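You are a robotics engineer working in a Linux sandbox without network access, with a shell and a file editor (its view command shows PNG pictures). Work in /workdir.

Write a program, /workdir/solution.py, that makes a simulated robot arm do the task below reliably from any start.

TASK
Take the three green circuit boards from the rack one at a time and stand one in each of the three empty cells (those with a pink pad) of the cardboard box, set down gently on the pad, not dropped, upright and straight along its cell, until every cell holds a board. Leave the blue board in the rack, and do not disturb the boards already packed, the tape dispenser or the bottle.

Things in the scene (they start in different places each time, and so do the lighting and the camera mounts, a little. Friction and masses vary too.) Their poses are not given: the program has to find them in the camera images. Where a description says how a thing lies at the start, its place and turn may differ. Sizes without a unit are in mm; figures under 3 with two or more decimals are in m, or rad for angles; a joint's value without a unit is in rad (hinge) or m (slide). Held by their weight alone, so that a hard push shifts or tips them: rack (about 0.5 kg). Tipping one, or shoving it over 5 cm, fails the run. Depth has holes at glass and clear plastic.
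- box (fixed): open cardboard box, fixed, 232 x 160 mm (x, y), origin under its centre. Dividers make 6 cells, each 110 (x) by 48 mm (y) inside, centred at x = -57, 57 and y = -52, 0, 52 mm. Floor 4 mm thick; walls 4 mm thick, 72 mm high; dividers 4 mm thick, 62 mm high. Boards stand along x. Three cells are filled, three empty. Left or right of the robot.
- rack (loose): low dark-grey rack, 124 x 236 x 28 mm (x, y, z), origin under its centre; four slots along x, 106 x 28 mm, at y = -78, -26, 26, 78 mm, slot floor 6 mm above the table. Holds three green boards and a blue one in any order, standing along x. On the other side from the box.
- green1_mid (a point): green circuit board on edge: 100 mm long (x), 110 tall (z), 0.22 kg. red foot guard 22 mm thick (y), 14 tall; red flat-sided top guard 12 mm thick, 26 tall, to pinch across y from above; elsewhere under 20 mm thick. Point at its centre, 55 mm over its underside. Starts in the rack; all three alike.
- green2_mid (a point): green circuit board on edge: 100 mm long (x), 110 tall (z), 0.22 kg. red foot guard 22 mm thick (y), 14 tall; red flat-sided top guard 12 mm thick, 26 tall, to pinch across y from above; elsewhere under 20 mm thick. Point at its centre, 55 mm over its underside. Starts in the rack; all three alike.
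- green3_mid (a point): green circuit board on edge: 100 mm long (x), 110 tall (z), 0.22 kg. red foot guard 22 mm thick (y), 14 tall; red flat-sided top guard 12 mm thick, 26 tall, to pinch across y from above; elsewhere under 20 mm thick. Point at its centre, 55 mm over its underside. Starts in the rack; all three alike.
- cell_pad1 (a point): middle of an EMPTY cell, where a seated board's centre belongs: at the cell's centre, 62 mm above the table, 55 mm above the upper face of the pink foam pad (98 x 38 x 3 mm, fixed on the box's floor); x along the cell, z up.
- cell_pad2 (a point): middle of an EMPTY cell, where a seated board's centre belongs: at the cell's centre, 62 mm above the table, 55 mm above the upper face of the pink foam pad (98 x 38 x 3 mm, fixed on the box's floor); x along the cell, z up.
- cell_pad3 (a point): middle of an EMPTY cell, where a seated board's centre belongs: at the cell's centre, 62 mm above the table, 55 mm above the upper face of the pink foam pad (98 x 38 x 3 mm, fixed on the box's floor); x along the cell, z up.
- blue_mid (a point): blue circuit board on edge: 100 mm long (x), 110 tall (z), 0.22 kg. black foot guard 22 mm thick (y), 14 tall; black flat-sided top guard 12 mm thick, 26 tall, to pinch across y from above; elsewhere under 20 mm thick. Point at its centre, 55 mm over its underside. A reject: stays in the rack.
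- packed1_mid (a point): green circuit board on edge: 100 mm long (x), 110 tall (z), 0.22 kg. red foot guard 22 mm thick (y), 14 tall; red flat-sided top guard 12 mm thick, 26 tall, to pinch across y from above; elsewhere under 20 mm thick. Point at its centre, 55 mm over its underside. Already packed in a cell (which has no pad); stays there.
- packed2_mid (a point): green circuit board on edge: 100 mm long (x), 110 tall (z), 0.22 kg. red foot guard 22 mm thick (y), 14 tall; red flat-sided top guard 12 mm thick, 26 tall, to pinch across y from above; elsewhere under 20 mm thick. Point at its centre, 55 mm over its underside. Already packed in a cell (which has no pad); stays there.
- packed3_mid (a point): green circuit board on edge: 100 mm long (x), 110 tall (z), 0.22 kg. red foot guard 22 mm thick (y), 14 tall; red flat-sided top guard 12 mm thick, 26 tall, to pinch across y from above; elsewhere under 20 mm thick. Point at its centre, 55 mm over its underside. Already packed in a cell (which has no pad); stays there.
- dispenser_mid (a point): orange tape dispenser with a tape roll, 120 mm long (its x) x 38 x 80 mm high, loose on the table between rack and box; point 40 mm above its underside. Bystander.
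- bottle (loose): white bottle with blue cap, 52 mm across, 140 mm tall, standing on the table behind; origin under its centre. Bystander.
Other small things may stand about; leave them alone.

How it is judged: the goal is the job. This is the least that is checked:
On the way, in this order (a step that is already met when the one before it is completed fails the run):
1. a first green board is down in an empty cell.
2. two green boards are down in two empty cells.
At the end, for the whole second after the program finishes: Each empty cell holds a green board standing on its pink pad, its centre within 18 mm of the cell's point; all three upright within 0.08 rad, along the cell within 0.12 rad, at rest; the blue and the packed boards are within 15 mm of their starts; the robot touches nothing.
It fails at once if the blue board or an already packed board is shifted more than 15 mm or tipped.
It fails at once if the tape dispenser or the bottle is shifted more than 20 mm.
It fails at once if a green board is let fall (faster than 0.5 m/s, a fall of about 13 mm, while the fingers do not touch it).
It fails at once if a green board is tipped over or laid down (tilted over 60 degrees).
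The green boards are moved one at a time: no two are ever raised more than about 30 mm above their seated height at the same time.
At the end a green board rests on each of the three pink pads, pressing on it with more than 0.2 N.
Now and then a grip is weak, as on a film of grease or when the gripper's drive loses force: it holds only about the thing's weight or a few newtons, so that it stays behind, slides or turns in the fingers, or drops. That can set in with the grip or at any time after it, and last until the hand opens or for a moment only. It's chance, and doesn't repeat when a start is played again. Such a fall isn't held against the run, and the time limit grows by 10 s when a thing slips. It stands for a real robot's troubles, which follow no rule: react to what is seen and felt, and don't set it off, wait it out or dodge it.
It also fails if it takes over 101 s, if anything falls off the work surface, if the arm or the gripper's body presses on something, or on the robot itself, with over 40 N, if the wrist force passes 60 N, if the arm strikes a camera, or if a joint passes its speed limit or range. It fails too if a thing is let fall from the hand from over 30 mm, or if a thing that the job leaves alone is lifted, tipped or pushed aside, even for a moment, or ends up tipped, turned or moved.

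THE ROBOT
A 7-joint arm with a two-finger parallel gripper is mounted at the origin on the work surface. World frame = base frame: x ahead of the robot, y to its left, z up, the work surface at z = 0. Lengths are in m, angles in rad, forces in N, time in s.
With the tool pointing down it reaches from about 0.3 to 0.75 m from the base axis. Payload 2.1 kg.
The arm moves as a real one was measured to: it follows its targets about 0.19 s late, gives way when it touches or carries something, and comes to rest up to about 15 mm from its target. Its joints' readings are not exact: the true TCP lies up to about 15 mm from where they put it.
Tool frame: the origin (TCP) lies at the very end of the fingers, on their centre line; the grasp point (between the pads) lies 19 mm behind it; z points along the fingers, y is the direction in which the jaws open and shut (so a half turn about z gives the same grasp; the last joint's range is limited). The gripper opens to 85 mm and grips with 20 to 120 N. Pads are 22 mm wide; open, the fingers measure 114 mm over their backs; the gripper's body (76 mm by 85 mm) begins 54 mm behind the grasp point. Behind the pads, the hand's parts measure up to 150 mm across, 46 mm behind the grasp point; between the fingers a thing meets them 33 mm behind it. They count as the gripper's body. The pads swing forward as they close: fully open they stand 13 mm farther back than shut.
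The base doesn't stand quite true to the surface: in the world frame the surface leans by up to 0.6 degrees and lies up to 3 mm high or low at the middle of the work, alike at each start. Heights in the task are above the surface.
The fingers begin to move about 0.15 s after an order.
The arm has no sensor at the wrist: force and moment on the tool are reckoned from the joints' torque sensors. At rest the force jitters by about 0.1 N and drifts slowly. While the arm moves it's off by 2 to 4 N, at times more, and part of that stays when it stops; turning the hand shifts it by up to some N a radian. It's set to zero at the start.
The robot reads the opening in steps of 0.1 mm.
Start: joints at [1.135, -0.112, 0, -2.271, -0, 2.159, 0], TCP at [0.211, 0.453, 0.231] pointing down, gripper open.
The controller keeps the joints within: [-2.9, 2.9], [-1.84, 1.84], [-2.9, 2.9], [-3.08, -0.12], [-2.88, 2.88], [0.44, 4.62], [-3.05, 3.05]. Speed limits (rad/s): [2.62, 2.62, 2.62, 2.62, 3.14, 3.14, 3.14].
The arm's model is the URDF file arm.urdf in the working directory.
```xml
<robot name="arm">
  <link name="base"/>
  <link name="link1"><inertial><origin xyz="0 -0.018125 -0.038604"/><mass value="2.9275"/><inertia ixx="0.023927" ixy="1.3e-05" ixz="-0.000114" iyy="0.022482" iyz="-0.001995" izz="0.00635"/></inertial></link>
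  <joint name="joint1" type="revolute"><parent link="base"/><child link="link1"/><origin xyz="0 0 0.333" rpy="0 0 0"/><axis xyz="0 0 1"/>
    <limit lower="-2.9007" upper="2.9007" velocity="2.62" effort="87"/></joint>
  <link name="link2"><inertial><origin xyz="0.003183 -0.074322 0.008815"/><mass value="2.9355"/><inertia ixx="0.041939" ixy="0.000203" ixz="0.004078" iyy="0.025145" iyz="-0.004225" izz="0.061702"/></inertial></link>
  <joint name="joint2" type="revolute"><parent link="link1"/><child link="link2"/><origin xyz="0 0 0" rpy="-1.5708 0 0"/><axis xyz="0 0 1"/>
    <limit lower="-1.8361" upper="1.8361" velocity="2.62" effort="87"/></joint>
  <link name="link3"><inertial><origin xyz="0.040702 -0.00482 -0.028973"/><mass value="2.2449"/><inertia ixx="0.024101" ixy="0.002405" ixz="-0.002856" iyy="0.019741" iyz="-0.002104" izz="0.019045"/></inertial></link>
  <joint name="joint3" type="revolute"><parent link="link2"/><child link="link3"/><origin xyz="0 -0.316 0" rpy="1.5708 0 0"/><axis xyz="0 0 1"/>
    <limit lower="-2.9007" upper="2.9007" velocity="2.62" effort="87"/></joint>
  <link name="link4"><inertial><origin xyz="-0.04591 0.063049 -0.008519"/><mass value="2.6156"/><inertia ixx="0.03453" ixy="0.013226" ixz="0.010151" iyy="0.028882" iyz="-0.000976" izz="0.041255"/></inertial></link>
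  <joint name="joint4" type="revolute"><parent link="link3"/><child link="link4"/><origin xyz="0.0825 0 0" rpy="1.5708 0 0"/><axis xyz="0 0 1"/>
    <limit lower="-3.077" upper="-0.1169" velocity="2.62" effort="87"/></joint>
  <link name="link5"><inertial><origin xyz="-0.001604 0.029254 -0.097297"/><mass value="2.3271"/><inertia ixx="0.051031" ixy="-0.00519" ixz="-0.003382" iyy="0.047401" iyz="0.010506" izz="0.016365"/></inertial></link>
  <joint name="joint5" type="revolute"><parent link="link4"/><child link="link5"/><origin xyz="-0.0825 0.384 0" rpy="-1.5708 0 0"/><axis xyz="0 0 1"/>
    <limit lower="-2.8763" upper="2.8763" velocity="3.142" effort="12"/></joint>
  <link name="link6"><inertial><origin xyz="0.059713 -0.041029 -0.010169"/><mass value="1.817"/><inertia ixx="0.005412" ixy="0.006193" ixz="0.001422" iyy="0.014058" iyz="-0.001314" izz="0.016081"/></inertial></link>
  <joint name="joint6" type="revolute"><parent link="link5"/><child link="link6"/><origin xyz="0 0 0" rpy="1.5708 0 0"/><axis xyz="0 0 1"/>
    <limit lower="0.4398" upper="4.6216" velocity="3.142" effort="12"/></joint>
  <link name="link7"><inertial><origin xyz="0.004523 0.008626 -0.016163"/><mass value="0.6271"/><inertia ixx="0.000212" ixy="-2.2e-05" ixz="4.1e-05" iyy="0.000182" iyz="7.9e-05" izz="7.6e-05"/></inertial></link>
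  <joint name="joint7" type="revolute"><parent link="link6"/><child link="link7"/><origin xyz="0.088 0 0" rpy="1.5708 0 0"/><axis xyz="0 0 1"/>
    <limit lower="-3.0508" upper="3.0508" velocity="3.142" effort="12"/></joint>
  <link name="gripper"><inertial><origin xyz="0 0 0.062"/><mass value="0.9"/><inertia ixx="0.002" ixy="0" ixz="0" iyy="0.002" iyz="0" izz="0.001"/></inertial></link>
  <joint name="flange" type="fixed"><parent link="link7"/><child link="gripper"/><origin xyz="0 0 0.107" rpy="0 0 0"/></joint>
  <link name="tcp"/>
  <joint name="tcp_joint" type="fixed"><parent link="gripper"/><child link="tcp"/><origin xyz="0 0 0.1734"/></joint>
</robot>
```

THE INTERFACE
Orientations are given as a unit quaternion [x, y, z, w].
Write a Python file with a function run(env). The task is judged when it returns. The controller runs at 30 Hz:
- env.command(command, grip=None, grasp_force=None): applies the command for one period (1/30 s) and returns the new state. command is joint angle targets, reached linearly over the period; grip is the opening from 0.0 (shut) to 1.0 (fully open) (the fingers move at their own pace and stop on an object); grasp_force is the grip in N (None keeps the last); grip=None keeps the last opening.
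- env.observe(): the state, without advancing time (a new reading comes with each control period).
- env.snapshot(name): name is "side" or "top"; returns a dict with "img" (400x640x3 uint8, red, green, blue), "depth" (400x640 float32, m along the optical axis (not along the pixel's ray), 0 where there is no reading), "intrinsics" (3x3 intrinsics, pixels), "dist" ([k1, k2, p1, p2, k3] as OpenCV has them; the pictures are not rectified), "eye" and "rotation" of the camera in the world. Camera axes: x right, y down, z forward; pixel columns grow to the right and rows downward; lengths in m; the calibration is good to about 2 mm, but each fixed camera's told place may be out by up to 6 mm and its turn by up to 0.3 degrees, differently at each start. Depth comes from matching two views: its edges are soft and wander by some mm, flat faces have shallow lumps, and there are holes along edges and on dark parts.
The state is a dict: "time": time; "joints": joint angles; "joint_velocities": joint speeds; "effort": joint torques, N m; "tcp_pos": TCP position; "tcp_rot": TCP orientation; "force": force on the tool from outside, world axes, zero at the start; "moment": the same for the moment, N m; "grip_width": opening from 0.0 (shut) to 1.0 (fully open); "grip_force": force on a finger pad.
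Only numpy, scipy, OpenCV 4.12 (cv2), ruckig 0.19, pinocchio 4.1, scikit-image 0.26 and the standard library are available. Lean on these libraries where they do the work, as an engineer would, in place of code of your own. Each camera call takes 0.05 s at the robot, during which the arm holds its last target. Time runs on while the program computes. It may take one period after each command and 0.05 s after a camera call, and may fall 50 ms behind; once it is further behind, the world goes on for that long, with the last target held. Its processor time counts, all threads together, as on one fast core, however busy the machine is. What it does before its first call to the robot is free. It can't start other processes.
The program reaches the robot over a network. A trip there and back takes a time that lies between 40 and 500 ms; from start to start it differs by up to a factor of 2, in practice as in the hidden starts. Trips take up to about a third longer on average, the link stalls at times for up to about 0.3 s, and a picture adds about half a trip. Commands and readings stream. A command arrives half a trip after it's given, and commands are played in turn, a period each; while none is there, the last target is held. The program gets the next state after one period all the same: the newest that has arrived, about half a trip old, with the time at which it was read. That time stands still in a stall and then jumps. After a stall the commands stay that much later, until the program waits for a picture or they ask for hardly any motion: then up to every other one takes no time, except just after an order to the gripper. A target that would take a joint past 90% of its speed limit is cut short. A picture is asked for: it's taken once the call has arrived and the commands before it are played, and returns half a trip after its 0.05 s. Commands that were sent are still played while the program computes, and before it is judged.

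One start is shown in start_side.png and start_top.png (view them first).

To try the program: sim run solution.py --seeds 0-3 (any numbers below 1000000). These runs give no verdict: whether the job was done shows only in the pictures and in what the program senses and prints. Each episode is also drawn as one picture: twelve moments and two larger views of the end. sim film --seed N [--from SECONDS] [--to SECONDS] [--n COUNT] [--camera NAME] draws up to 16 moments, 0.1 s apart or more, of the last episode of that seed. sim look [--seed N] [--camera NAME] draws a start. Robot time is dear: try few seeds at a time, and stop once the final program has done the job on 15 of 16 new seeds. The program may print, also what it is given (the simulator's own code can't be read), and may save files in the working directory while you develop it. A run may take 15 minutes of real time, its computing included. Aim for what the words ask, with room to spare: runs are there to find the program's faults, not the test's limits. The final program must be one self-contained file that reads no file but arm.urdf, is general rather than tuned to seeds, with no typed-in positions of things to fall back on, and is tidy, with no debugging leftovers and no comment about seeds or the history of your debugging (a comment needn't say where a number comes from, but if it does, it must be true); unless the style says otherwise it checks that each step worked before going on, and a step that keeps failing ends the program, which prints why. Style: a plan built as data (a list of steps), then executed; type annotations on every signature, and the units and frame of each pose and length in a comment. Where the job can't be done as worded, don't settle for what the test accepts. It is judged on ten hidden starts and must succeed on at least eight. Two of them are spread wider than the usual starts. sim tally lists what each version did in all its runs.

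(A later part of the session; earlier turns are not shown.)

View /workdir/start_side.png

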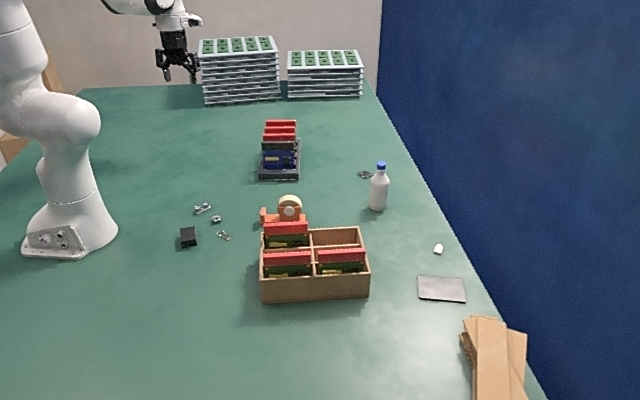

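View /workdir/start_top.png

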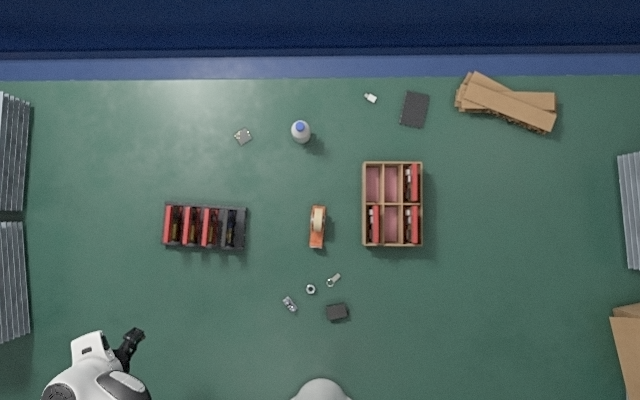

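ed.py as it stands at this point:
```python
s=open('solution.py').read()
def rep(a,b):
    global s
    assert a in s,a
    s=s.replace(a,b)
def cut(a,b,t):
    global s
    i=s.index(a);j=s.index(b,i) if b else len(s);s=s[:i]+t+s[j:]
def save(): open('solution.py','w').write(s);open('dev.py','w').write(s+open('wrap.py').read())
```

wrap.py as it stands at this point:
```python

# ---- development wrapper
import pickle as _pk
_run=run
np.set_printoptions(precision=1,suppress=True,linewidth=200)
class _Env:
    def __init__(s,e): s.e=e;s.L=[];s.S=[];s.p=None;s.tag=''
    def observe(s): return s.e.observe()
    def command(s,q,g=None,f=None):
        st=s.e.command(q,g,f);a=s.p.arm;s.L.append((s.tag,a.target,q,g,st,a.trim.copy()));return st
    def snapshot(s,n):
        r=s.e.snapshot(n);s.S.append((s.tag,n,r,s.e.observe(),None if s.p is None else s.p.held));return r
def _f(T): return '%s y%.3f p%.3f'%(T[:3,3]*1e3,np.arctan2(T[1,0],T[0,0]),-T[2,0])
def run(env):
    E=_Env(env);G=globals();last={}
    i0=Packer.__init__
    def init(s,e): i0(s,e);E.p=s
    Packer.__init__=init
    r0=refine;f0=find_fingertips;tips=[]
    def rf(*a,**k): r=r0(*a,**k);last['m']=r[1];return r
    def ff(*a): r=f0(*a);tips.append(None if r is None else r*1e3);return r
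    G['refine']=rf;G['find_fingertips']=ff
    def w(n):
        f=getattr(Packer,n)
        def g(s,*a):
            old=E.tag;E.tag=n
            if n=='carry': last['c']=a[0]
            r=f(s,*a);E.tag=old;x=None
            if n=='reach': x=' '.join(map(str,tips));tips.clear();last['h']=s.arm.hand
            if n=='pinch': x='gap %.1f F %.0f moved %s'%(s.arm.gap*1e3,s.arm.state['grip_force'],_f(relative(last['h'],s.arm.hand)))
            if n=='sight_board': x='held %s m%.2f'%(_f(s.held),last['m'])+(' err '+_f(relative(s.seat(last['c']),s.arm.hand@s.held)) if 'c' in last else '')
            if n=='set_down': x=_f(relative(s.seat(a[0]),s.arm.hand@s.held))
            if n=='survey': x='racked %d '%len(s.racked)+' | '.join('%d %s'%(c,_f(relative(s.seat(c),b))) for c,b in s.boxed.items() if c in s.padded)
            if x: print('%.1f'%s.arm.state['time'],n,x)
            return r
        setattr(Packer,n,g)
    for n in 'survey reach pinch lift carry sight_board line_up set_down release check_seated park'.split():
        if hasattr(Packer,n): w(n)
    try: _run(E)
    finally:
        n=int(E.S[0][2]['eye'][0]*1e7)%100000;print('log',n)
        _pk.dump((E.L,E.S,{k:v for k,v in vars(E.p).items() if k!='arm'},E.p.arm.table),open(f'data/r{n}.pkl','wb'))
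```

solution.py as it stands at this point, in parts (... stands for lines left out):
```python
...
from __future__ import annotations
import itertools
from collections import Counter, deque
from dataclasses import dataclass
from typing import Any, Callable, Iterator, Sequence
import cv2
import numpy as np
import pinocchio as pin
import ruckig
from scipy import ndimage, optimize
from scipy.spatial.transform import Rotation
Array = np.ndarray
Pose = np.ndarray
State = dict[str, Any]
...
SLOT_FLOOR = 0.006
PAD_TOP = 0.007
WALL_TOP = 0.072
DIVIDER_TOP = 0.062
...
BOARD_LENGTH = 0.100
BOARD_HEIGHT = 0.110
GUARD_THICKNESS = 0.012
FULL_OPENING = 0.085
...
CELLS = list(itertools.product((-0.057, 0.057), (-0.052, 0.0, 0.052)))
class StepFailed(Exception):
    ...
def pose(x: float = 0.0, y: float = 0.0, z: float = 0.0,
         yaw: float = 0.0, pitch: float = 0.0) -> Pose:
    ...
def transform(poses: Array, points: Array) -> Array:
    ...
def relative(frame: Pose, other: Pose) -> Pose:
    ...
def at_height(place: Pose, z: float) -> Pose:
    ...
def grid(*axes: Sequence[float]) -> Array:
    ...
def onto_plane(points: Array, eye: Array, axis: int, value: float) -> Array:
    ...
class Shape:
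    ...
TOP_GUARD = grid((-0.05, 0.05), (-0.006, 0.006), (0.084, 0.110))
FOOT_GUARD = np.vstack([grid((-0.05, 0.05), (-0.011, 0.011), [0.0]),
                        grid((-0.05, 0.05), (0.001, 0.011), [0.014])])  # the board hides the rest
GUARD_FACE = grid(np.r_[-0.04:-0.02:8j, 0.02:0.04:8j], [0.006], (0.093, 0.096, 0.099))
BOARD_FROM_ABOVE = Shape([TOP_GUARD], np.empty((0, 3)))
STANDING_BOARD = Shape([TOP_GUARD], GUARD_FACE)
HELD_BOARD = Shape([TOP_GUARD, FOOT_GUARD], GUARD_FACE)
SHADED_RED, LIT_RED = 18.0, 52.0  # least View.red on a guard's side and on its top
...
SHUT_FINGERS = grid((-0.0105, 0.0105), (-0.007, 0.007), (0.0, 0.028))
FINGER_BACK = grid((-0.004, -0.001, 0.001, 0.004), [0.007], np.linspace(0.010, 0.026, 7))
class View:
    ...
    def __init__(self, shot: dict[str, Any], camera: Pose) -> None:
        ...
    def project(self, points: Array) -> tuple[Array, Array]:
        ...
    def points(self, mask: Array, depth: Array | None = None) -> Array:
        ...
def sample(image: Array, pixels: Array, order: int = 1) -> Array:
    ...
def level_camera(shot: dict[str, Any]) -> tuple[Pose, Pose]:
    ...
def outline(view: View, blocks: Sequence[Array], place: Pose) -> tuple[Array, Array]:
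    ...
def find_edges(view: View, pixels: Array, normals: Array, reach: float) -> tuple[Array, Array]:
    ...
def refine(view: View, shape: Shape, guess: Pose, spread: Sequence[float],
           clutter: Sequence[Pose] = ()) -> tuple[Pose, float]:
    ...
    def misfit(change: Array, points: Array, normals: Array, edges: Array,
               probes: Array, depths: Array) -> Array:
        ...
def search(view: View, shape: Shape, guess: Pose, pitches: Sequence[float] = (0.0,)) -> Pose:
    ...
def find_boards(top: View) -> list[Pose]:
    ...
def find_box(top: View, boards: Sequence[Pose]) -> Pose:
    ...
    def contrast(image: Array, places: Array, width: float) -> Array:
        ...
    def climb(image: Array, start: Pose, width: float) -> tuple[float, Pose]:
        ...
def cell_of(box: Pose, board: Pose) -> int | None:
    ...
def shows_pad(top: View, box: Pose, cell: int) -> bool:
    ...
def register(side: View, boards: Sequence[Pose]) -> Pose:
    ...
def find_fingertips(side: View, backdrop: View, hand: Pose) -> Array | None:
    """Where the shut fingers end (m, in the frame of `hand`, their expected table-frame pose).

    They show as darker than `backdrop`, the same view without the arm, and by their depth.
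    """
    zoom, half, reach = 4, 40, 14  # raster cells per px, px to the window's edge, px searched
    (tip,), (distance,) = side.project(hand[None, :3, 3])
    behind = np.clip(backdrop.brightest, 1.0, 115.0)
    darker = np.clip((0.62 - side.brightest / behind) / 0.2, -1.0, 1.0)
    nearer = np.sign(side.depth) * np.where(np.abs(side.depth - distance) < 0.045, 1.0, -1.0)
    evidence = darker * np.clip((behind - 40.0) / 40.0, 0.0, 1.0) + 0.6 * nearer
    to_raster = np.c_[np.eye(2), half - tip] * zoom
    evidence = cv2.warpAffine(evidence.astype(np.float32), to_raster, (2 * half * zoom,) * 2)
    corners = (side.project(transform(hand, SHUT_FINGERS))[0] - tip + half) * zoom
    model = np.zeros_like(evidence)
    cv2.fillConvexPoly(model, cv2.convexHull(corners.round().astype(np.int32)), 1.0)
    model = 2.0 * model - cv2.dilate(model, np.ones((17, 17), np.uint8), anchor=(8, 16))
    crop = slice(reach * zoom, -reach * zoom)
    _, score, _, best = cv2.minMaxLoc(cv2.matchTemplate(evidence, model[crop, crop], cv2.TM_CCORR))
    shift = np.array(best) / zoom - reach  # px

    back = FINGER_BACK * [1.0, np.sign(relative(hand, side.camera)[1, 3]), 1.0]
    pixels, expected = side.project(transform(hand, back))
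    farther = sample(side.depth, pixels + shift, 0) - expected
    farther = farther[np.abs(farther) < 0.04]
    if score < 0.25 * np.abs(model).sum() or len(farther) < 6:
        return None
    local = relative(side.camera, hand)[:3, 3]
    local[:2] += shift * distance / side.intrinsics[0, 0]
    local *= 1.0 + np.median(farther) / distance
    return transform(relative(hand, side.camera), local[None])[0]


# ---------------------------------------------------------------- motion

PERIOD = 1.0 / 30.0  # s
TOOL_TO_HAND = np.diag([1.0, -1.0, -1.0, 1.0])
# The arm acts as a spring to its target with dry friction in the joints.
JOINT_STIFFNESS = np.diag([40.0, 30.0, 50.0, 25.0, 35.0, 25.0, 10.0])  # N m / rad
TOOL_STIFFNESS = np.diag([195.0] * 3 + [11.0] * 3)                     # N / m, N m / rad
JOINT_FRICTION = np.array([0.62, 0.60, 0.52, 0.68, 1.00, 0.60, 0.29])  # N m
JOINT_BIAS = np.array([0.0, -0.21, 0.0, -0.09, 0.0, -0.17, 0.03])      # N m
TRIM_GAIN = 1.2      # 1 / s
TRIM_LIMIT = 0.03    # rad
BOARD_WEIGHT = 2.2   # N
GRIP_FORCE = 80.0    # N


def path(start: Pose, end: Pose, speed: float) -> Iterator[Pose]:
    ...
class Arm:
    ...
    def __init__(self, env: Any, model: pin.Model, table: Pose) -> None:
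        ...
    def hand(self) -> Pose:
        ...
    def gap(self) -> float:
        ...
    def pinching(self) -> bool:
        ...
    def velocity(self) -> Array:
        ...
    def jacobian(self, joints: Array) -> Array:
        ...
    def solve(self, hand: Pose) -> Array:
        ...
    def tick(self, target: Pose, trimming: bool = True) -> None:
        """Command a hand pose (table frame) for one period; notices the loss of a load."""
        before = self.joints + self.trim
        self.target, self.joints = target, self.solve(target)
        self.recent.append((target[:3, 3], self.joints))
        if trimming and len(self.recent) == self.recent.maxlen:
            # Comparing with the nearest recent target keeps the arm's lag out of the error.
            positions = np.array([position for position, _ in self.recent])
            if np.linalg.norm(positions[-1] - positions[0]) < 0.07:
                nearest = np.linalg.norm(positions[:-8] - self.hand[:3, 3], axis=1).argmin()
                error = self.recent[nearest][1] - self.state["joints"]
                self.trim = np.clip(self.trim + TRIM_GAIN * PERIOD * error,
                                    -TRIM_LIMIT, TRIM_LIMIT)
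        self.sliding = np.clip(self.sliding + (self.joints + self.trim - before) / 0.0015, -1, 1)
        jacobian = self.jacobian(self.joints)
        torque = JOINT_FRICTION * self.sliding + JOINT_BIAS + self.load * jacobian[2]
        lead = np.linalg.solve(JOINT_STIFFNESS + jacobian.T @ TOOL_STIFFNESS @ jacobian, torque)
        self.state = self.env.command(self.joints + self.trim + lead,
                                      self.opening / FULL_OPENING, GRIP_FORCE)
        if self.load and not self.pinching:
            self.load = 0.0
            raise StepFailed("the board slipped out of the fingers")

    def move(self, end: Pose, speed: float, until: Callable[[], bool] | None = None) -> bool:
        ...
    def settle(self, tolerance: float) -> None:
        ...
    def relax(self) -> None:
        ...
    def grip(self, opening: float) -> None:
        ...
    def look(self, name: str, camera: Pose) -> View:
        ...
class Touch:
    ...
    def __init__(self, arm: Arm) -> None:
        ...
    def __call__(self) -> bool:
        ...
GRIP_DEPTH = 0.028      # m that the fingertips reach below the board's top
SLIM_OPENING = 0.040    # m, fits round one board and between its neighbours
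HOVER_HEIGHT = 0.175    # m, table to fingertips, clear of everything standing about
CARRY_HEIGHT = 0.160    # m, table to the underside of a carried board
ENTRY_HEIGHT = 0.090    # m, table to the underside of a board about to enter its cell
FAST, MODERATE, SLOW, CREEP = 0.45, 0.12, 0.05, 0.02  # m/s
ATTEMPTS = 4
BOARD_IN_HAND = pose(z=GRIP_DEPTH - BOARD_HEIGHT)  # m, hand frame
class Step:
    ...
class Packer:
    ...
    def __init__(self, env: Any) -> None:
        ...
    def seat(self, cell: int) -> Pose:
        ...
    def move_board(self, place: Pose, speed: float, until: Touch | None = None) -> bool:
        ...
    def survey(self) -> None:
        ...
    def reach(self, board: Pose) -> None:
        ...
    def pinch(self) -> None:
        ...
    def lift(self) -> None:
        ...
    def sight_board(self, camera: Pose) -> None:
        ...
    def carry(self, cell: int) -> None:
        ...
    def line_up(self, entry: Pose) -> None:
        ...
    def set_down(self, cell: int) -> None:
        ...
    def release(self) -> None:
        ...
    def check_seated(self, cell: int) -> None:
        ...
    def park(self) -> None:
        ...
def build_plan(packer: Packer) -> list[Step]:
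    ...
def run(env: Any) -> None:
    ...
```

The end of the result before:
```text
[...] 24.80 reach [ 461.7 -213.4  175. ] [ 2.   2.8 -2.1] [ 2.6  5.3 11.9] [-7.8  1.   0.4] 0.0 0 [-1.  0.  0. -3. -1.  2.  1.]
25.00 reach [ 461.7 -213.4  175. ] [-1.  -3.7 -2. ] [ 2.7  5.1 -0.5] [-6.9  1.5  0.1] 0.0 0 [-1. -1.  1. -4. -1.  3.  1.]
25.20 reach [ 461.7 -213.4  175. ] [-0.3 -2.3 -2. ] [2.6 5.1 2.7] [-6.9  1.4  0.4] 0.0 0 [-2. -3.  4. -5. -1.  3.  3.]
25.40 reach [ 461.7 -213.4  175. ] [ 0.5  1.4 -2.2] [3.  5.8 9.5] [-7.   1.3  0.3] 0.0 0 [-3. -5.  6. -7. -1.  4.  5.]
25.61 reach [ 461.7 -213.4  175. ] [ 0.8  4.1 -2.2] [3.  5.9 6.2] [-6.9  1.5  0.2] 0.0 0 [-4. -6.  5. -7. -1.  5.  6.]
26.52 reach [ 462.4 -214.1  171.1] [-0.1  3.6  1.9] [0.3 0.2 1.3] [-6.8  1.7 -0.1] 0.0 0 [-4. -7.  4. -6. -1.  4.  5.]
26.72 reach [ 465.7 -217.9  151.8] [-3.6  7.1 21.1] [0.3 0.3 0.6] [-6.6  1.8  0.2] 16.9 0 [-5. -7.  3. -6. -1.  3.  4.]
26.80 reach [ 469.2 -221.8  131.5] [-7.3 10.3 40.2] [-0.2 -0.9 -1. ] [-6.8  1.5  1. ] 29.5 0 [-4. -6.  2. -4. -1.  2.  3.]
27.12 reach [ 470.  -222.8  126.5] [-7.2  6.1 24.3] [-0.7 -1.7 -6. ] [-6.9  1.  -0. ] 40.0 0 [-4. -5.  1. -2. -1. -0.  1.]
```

```bash
cd /workdir; python - <<'E'
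from ed import *
rep("np.median(farther) / distance","np.percentile(farther, 25) / distance  # depth smears towards the backdrop")
rep("JOINT_FRICTION =","""JOINT_DAMPING = np.diag([6.0, 8.3, 7.0, 5.4, 3.7, 2.3, 1.5])           # N m s / rad
TOOL_DAMPING = np.diag([21.6] * 3 + [1.7] * 3)                         # N s / m, N m s / rad
JOINT_FRICTION =""")
rep("TRIM_GAIN =","COMMON_LAG = 0.13    # s, left uncompensated so that all joints trail alike\nTRIM_GAIN =")
rep("acts as a spring","acts as a damped spring")
rep("""        before = self.joints + self.trim
        self.target, self.joints = target, self.solve(target)
""","""        before, joints = self.joints + self.trim, self.solve(target)
        rate = (joints - self.joints) / PERIOD
        self.target, self.joints = target, joints
""")
rep("""        torque = JOINT_FRICTION * self.sliding + JOINT_BIAS + self.load * jacobian[2]
""","""        torque = (JOINT_FRICTION * self.sliding + JOINT_BIAS + self.load * jacobian[2]
                  + (JOINT_DAMPING + jacobian.T @ TOOL_DAMPING @ jacobian) @ rate)
""")
rep("self.trim + lead,","self.trim + lead - COMMON_LAG * rate,")
save()
E
sed -i "s/if 'c' in last else/if old!='lift' else/" wrap.py; python -c "import ed;ed.save()"; sim run dev.py --seeds 0;  sim run dev.py --seeds 2-6
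```

```text
seed 0: ran (71.91 s, 0.51 s of it while the program computed)
  peaks (forces smoothed over 0.04 s; joint_speed as a share of its limit): {'wrist_N': 4.37, 'joint_speed': 0.47}
  printed:
    0.8 survey racked 3 
    8.0 reach [ 9.8  7.  -7.2] [11.2  8.5 -8.1] [10.1  9.6 -8.9] [ 8.5  7.8 -7.9]
    8.7 pinch gap 10.6 F 80 moved [ 0.4 -0.7  0.4] y-0.001 p-0.002
    11.1 sight_board held [ 15.9  11.9 -91.5] y0.045 p0.026 m0.88
    13.4 sight_board held [  5.2   8.1 -86.8] y-0.025 p-0.010 m0.83 err [-11.3  -3.  155.5] y-0.068 p-0.030
    16.9 sight_board held [  6.3   6.6 -86.9] y-0.036 p-0.019 m0.75 err [ 1.2 -1.2 85.2] y-0.011 p-0.011
    19.5 set_down [0.5 0.7 1.6] y0.000 p-0.003
    30.0 reach None [ 8.9  2.9 -6.4]
    30.8 pinch gap 10.5 F 80 moved [1.3 0.1 1.3] y0.000 p-0.003
    33.3 sight_board held [ 14.4  10.5 -92.7] y0.022 p0.025 m0.89
    36.1 sight_board held [  6.3   6.8 -90.8] y0.005 p0.013 m0.81 err [ -8.6  -1.2 153.9] y-0.015 p-0.010
    39.6 sight_board held [  5.6   8.2 -90.7] y-0.002 p0.008 m0.71 err [-0.   0.8 85.1] y-0.006 p-0.006
    42.3 set_down [0.7 0.1 0.8] y-0.000 p-0.002
    51.7 reach None [  6.8  -0.4 -11.7]
    52.5 pinch gap 10.5 F 80 moved [ 0.6 -0.4  0.4] y-0.000 p-0.002
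    54.8 sight_board held [ 11.5   6.7 -90. ] y0.023 p0.022 m0.86
    57.5 sight_board held [ 10.5   6.9 -88.4] y-0.065 p-0.027 m0.81 err [ -2.4  -2.7 152.9] y-0.086 p-0.044
    60.9 sight_board held [  6.5   7.9 -94.5] y-0.034 p0.027 m0.71 err [-4.2  1.7 79.3] y0.033 p0.052
    62.8 sight_board held [  5.6   7.3 -95.1] y-0.022 p0.036 m0.63 err [-0.1 -0.3 82.5] y0.015 p0.007
    65.5 set_down [ 0.7 -0.1  1. ] y-0.001 p-0.003
    70.3 survey racked 0 4 [ 0.1 -0.3 -1. ] y0.002 p-0.000 | 2 [-2.7 -0.1 -1. ] y0.030 p-0.000 | 0 [-3.7 -0.3 -1. ] y0.009 p-0.000
    Done: every cell holds a board.
    log 66335
seed 0 drawn, picture: /workdir/pics/film_14_0.png
1 run
seed 2: ran (68.49 s, 0.51 s of it while the program computed)
  peaks (forces smoothed over 0.04 s; joint_speed as a share of its limit): {'wrist_N': 6.06, 'joint_speed': 0.43}
  printed:
    0.9 survey racked 3 
    7.0 reach [ 1.5 -2.5 -1.6] [ 2.6 -5.   0.6] [ 1.2 -1.6 -1.3] [ 1.8 -3.1 -0.5]
    7.8 pinch gap 10.8 F 79 moved [-0.4 -0.  -0.1] y0.000 p0.001
    10.1 sight_board held [  3.9   2.3 -82.9] y-0.013 p-0.010 m0.84
    12.4 sight_board held [  1.6   8.2 -84.8] y-0.001 p0.007 m0.76 err [ -3.4  -0.6 149.8] y0.005 p0.018
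    15.8 sight_board held [  0.7   6.9 -83.9] y0.012 p0.011 m0.71 err [-1.2 -1.4 86.1] y0.012 p0.004
    18.5 set_down [0.5 0.1 1.6] y-0.001 p-0.002
    27.4 reach [ 0.4 -3.1  0.8] [-1.7 -1.6 -0.2]
    28.1 pinch gap 10.9 F 80 moved [0.3 0.2 0.1] y-0.000 p-0.001
    30.5 sight_board held [ -1.9   4.6 -81.7] y-0.008 p0.011 m0.79
    34.0 sight_board held [  0.2   7.  -81.7] y-0.005 p0.013 m0.66 err [  2.    5.1 153.9] y0.011 p0.003
    37.4 sight_board held [  0.7   8.1 -81.4] y-0.009 p-0.004 m0.62 err [ 0.4  1.7 85.9] y-0.005 p-0.018
    40.3 set_down [1.  0.1 1.4] y0.000 p-0.003
    49.0 reach [-2.2 -0.8 -3. ] [-0.7 -4.6  0.5]
    49.7 pinch gap 10.9 F 81 moved [0.5 0.1 0.1] y0.000 p-0.001
    52.0 sight_board held [ -1.9   2.5 -81.3] y-0.008 p-0.012 m0.81
    54.7 sight_board held [ -2.4   7.9 -81.7] y-0.004 p0.006 m0.47 err [ -1.4   5.  151.9] y0.002 p0.018
    58.1 sight_board held [ -1.1   8.2 -81.7] y-0.001 p0.011 m0.88 err [ 2.7  1.  84.7] y0.004 p-0.000
    59.0 sight_board held [ -1.1   8.2 -82.2] y0.005 p0.014 m0.82 err [ 1.  -0.9 83.2] y0.006 p0.005
    61.6 set_down [ 0.4 -0.1  1.6] y-0.000 p-0.002
    66.9 survey racked 0 5 [ 3.7  1.1 -1. ] y-0.017 p-0.000 | 4 [ 4.2  0.7 -1. ] y0.016 p-0.000 | 3 [ 2.   0.5 -1. ] y-0.007 p-0.000
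    Done: every cell holds a board.
    log 5135
seed 3: stopped at 95.26 s: the program stopped with an error, or used up its computing time (95.26 s, 0.61 s of it while the program computed)
  peaks (forces smoothed over 0.04 s; joint_speed as a share of its limit): {'wrist_N': 15.09, 'joint_speed': 0.51}
  printed:
    Traceback (most recent call last):
      File "/workdir/dev.py", line 827, in run
        _pk.dump((E.L,E.S,{k:v for k,v in vars(E.p).items() if k!='arm'},E.p.arm.table),open(f'data/r{n}.pkl','wb'))
        ~~~~~~~~^^^^^^^^^^^^^^^^^^^^^^^^^^^^^^^^^^^^^^^^^^^^^^^^^^^^^^^^^^^^^^^^^^^^^^^^^^^^^^^^^^^^^^^^^^^^^^^^^^^^
    OSError: [Errno 27] File too large
    0.8 survey racked 3 
    Could not reach for the board for cell 2: the fingers met something on the way down.
    11.3 survey racked 3 
    Could not reach for the board for cell 2: the fingers met something on the way down.
    21.8 survey racked 3 
    29.1 reach [ 2.1 -8.6 -0.8] [  4.7 -13.5   5.4] [  7.  -15.8   8. ] [  9.8 -22.3  15.2] [  5.6 -19.5   7.1] [ 3.6 -7.8 -0.7] [ 3.6 -8.7 -0.4] [  5.9 -14.3   5.2]
    29.7 pinch gap 11.0 F 79 moved [-0.1 -2.2  1.1] y-0.001 p-0.002
    32.3 sight_board held [  6.9   3.4 -81.2] y-0.011 p-0.012 m0.58
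    35.1 sight_board held [  1.1   0.9 -83.8] y-0.009 p-0.001 m0.87 err [ -5.4  -4.5 148.8] y0.001 p0.009
    38.6 sight_board held [  5.2  -1.5 -84.6] y-0.008 p-0.040 m0.68 err [ 5.8 -1.3 86.4] y0.001 p-0.042
    41.0 sight_board held [  4.2  -1.7 -84.3] y-0.010 p-0.028 m0.75 err [ 0.9 -3.8 83.7] y-0.008 p0.008
    44.5 sight_board held [  3.1  -0.3 -84.5] y-0.008 p-0.019 m0.78 err [ 0.3  0.7 81.5] y0.002 p0.010
    45.4 sight_board held [  3.5  -1.5 -84. ] y-0.007 p-0.022 m0.75 err [ 3.9 -1.  82.8] y0.001 p-0.001
    48.0 set_down [ 4.4 -0.5  2.2] y0.001 p-0.005
    57.3 reach [ 0.3 -6.  -6.1] [ 0.9 -7.5 -3.6]
    57.9 pinch gap 11.0 F 78 moved [ 0.1 -0.8 -0. ] y-0.001 p-0.001
    60.3 sight_board held [  6.1   2.  -83.5] y-0.021 p-0.013 m0.75
    63.1 sight_board held [  0.9   2.8 -84.5] y-0.014 p-0.001 m0.78 err [ -5.   -1.3 150.7] y0.003 p0.013
    66.5 sight_board held [  2.6   1.8 -84.5] y-0.026 p-0.019 m0.72 err [ 1.4 -1.8 85.3] y-0.012 p-0.019
    69.3 set_down [0.5 0.4 1.8] y0.001 p-0.003
    78.6 reach [ -1.   -4.7 -14.2] [  2.1 -10.8   2.6]
    79.3 pinch gap 11.0 F 81 moved [ 0.4 -0.4  0. ] y-0.000 p-0.001
    81.6 sight_board held [  3.2   3.7 -86.4] y-0.010 p-0.005 m0.85
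    84.3 sight_board held [  0.3   2.  -85.5] y-0.006 p-0.000 m0.81 err [ -3.5  -0.3 152.4] y0.007 p0.007
    87.8 sight_board held [  0.9  -0.5 -84.8] y-0.013 p-0.010 m0.81 err [ 0.4 -2.5 86.1] y-0.007 p-0.010
    90.4 set_down [ 0.4 -0.8  2.9] y0.000 p-0.002
    95.2 survey racked 0 3 [ 0.6 -0.  -1. ] y0.001 p-0.000 | 4 [-0.6 -0.3 -1. ] y0.002 p-0.000 | 2 [ 0.1  0.3 -1. ] y-0.050 p-0.000
    Done: every cell holds a board.
    log 35418
seed 4: ran (71.83 s, 0.45 s of it while the program computed)
  peaks (forces smoothed over 0.04 s; joint_speed as a share of its limit): {'wrist_N': 6.73, 'joint_speed': 0.48}
  printed:
    1.2 survey racked 3 
    9.8 reach [-7.6 -6.8 -3. ] [-9.1 -1.9 -4.2] [-9.1 -1.9 -3.4] [-9.  -2.3 -2.5]
    10.5 pinch gap 10.9 F 80 moved [-0.1 -0.4 -0.2] y-0.000 p0.000
    13.0 sight_board held [ -5.9   4.2 -85.1] y-0.008 p-0.008 m0.79
    15.0 sight_board held [ -4.8   1.  -82.9] y-0.012 p-0.014 m0.86 err [  0.6  -4.7 152. ] y-0.009 p0.001
    18.5 sight_board held [ -4.4  -0.8 -80.9] y-0.004 p-0.005 m0.89 err [ 1.8 -2.4 86.9] y0.009 p0.007
    21.2 set_down [ 1.1 -0.2  2.4] y-0.001 p-0.003
    30.2 reach [-10.5  -0.5  -2.9] [-8.4 -5.3 -1.9]
    31.1 pinch gap 10.9 F 81 moved [0.8 0.8 0.6] y-0.001 p-0.002
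    33.4 sight_board held [ -7.    2.8 -84.3] y0.002 p-0.003 m0.82
    36.0 sight_board held [ -6.3   1.9 -85. ] y0.004 p0.000 m0.91 err [ -0.1   1.4 152.1] y0.005 p0.004
    39.6 sight_board held [ -6.1   1.8 -83.4] y0.008 p-0.006 m0.82 err [ 1.9 -0.2 86.5] y0.004 p-0.010
    42.4 set_down [1.  0.3 1.6] y-0.001 p-0.003
    52.7 reach [-10.3  -5.   -3.1] [-9.4 -2.9 -2.4]
    53.6 pinch gap 10.8 F 81 moved [0.5 1.  0.9] y0.001 p-0.002
    56.1 sight_board held [ -8.7   2.6 -85.1] y0.001 p-0.003 m0.88
    58.7 sight_board held [ -5.2   1.  -83.9] y-0.008 p-0.023 m0.76 err [  2.6  -0.4 152.8] y-0.009 p-0.017
    62.1 sight_board held [ -5.3   1.3 -82. ] y0.010 p-0.005 m0.86 err [ 0.3 -0.2 87.9] y0.017 p0.017
    64.9 set_down [0.4 0.  2.6] y0.000 p-0.002
    70.3 survey racked 0 5 [ 0.7  0.4 -1. ] y-0.008 p-0.000 | 2 [-3.6  1.9 -1. ] y-0.007 p-0.000 | 0 [-4.1  0.7 -1. ] y-0.021 p-0.000
    Done: every cell holds a board.
    log 1435
seed 5: ran (76.08 s, 0.48 s of it while the program computed)
  peaks (forces smoothed over 0.04 s; joint_speed as a share of its limit): {'wrist_N': 3.86, 'joint_speed': 0.43}
  printed:
    1.0 survey racked 3 
    10.3 reach [-3.9 -3.4  4.4] [-4.3 -2.2 -0.2] [-3.4 -3.3  2. ] [-2.6 -7.1  6.9]
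    11.0 pinch gap 11.0 F 78 moved [ 0.6 -1.2 -0. ] y-0.001 p-0.002
    13.3 sight_board held [ -0.3   3.6 -76.2] y-0.035 p-0.023 m0.79
    15.9 sight_board held [ -6.1   5.4 -73.9] y-0.026 p0.005 m0.87 err [ -6.1  -0.8 154. ] y0.007 p0.026
    19.2 sight_board held [ -4.8   2.8 -73.5] y-0.027 p-0.009 m0.84 err [ 1.  -2.6 85.7] y-0.001 p-0.015
    21.9 set_down [ 1.  -0.2  1.3] y-0.002 p-0.003
    31.2 reach [-4.9 -4.3  2.9] [-4.1 -3.4  1.8]
    32.0 pinch gap 10.9 F 81 moved [ 0.7 -0.9  0. ] y-0.001 p-0.002
    34.4 sight_board held [ -1.    5.2 -79.4] y-0.047 p-0.018 m0.84
    36.7 sight_board held [ -4.1   6.7 -76. ] y-0.044 p-0.001 m0.74 err [ -2.5   0.5 154.9] y0.003 p0.018
    40.3 sight_board held [ -1.5   5.2 -76. ] y-0.038 p-0.032 m0.70 err [ 4.4  0.2 84.8] y0.006 p-0.033
    42.6 sight_board held [ -0.4   5.1 -76.8] y-0.037 p-0.034 m0.79 err [ 2.9 -4.1 82.6] y-0.004 p-0.006
    43.7 sight_board held [ -2.1   3.2 -76. ] y-0.033 p-0.021 m0.79 err [-1.9 -1.  84. ] y0.006 p0.012
    46.5 set_down [0.4 0.3 1. ] y-0.001 p-0.002
    55.6 reach [-3.3 -8.4  4.6] [-4.5 -4.9  3.3]
    56.5 pinch gap 11.0 F 79 moved [ 1.3 -0.6  0.2] y-0.002 p-0.004
    59.0 sight_board held [ -3.    2.3 -75.8] y-0.009 p-0.007 m0.88
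    61.3 sight_board held [ -4.1   7.5 -74.9] y-0.008 p0.007 m0.73 err [  0.7   3.6 152. ] y-0.007 p0.016
    64.7 sight_board held [ -3.8   6.  -74.8] y-0.009 p0.001 m0.93 err [ 2.1 -1.  84.7] y-0.001 p-0.009
    66.9 sight_board held [ -2.5   6.1 -76.1] y-0.007 p-0.014 m0.93 err [ 0.8 -1.9 82.5] y0.002 p-0.016
    69.7 set_down [ 0.6  0.6 -0. ] y-0.000 p-0.002
    74.5 survey racked 0 3 [ 1.5  0.5 -1. ] y-0.022 p-0.000 | 2 [ 1.   2.4 -1. ] y0.004 p-0.000 | 1 [ 0.7  1.6 -1. ] y0.021 p-0.000
    Done: every cell holds a board.
    log 90608
seed 6: ran (86.0 s, 0.54 s of it while the program computed)
  peaks (forces smoothed over 0.04 s; joint_speed as a share of its limit): {'wrist_N': 5.41, 'joint_speed': 0.46}
  printed:
    0.9 survey racked 3 
    8.7 reach [-7.9 -5.6 -2.4] [-8.  -6.9 -2.5] [-7.9 -5.9 -2.2] [-8.  -7.6 -1.4]
    9.4 pinch gap 10.9 F 79 moved [ 1.  -2.2  0.4] y-0.002 p-0.002
    Could not lift the board for cell 1: the board slipped out of the fingers.
    14.5 survey racked 3 
    22.6 reach [-8.  -8.8 -2.3] [-6.6 -7.1 -3.8]
    23.5 pinch gap 10.9 F 79 moved [ 1.8 -3.   1.1] y-0.001 p-0.003
    26.1 sight_board held [ -7.2   1.  -84.6] y-0.000 p0.000 m0.90
    28.6 sight_board held [ -1.2   3.6 -84.9] y-0.016 p-0.007 m0.81 err [  4.6   1.  152.1] y-0.016 p-0.007
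    32.1 sight_board held [ -1.4   4.2 -83.9] y-0.007 p-0.007 m0.75 err [-0.5  1.2 86. ] y0.008 p-0.001
    34.9 set_down [ 0.5 -0.5  1. ] y0.000 p-0.002
    43.3 reach [-8.4 -4.9 -4.9] [-8.5 -5.1 -2.5]
    44.0 pinch gap 10.9 F 80 moved [ 0.6 -0.9  0. ] y-0.001 p-0.001
    46.5 sight_board held [ -7.1   1.2 -86.3] y-0.001 p-0.003 m0.92
    50.0 sight_board held [  0.8   4.5 -84. ] y-0.010 p-0.013 m0.73 err [ 10.5  10.  155.6] y-0.001 p-0.010
    53.6 sight_board held [  1.4   3.6 -84.7] y-0.022 p-0.021 m0.79 err [ 0.1 -1.7 84.4] y-0.013 p-0.008
    56.3 set_down [ 0.6 -0.3  0.9] y0.001 p-0.002
    66.0 reach None [-7.9 -5.8 -4.8]
    66.8 pinch gap 10.8 F 81 moved [0.7 0.2 0.4] y-0.001 p-0.002
    69.2 sight_board held [ -6.6   1.9 -87.2] y-0.005 p0.002 m0.93
    72.7 sight_board held [  2.4   4.5 -84.6] y-0.001 p-0.015 m0.75 err [  9.8   5.8 155.8] y0.010 p-0.017
    76.2 sight_board held [  2.5   4.  -85.7] y-0.009 p-0.016 m0.58 err [ 0.5 -0.9 83.9] y-0.009 p-0.002
    78.8 set_down [0.9 0.4 0.2] y0.001 p-0.002
    84.5 survey racked 0 4 [ 0.2 -0.8 -1. ] y0.015 p-0.000 | 3 [ 0.7 -0.7 -1. ] y0.008 p-0.000 | 1 [-0.7 -2.2 -1. ] y0.004 p-0.000
    Done: every cell holds a board.
    log 62235
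seed 2 drawn, picture: /workdir/pics/film_19_2.png
seed 3 drawn, picture: /workdir/pics/film_19_3.png
seed 4 drawn, picture: /workdir/pics/film_19_4.png
seed 5 drawn, picture: /workdir/pics/film_19_5.png
seed 6 drawn, picture: /workdir/pics/film_19_6.png
5 run
```

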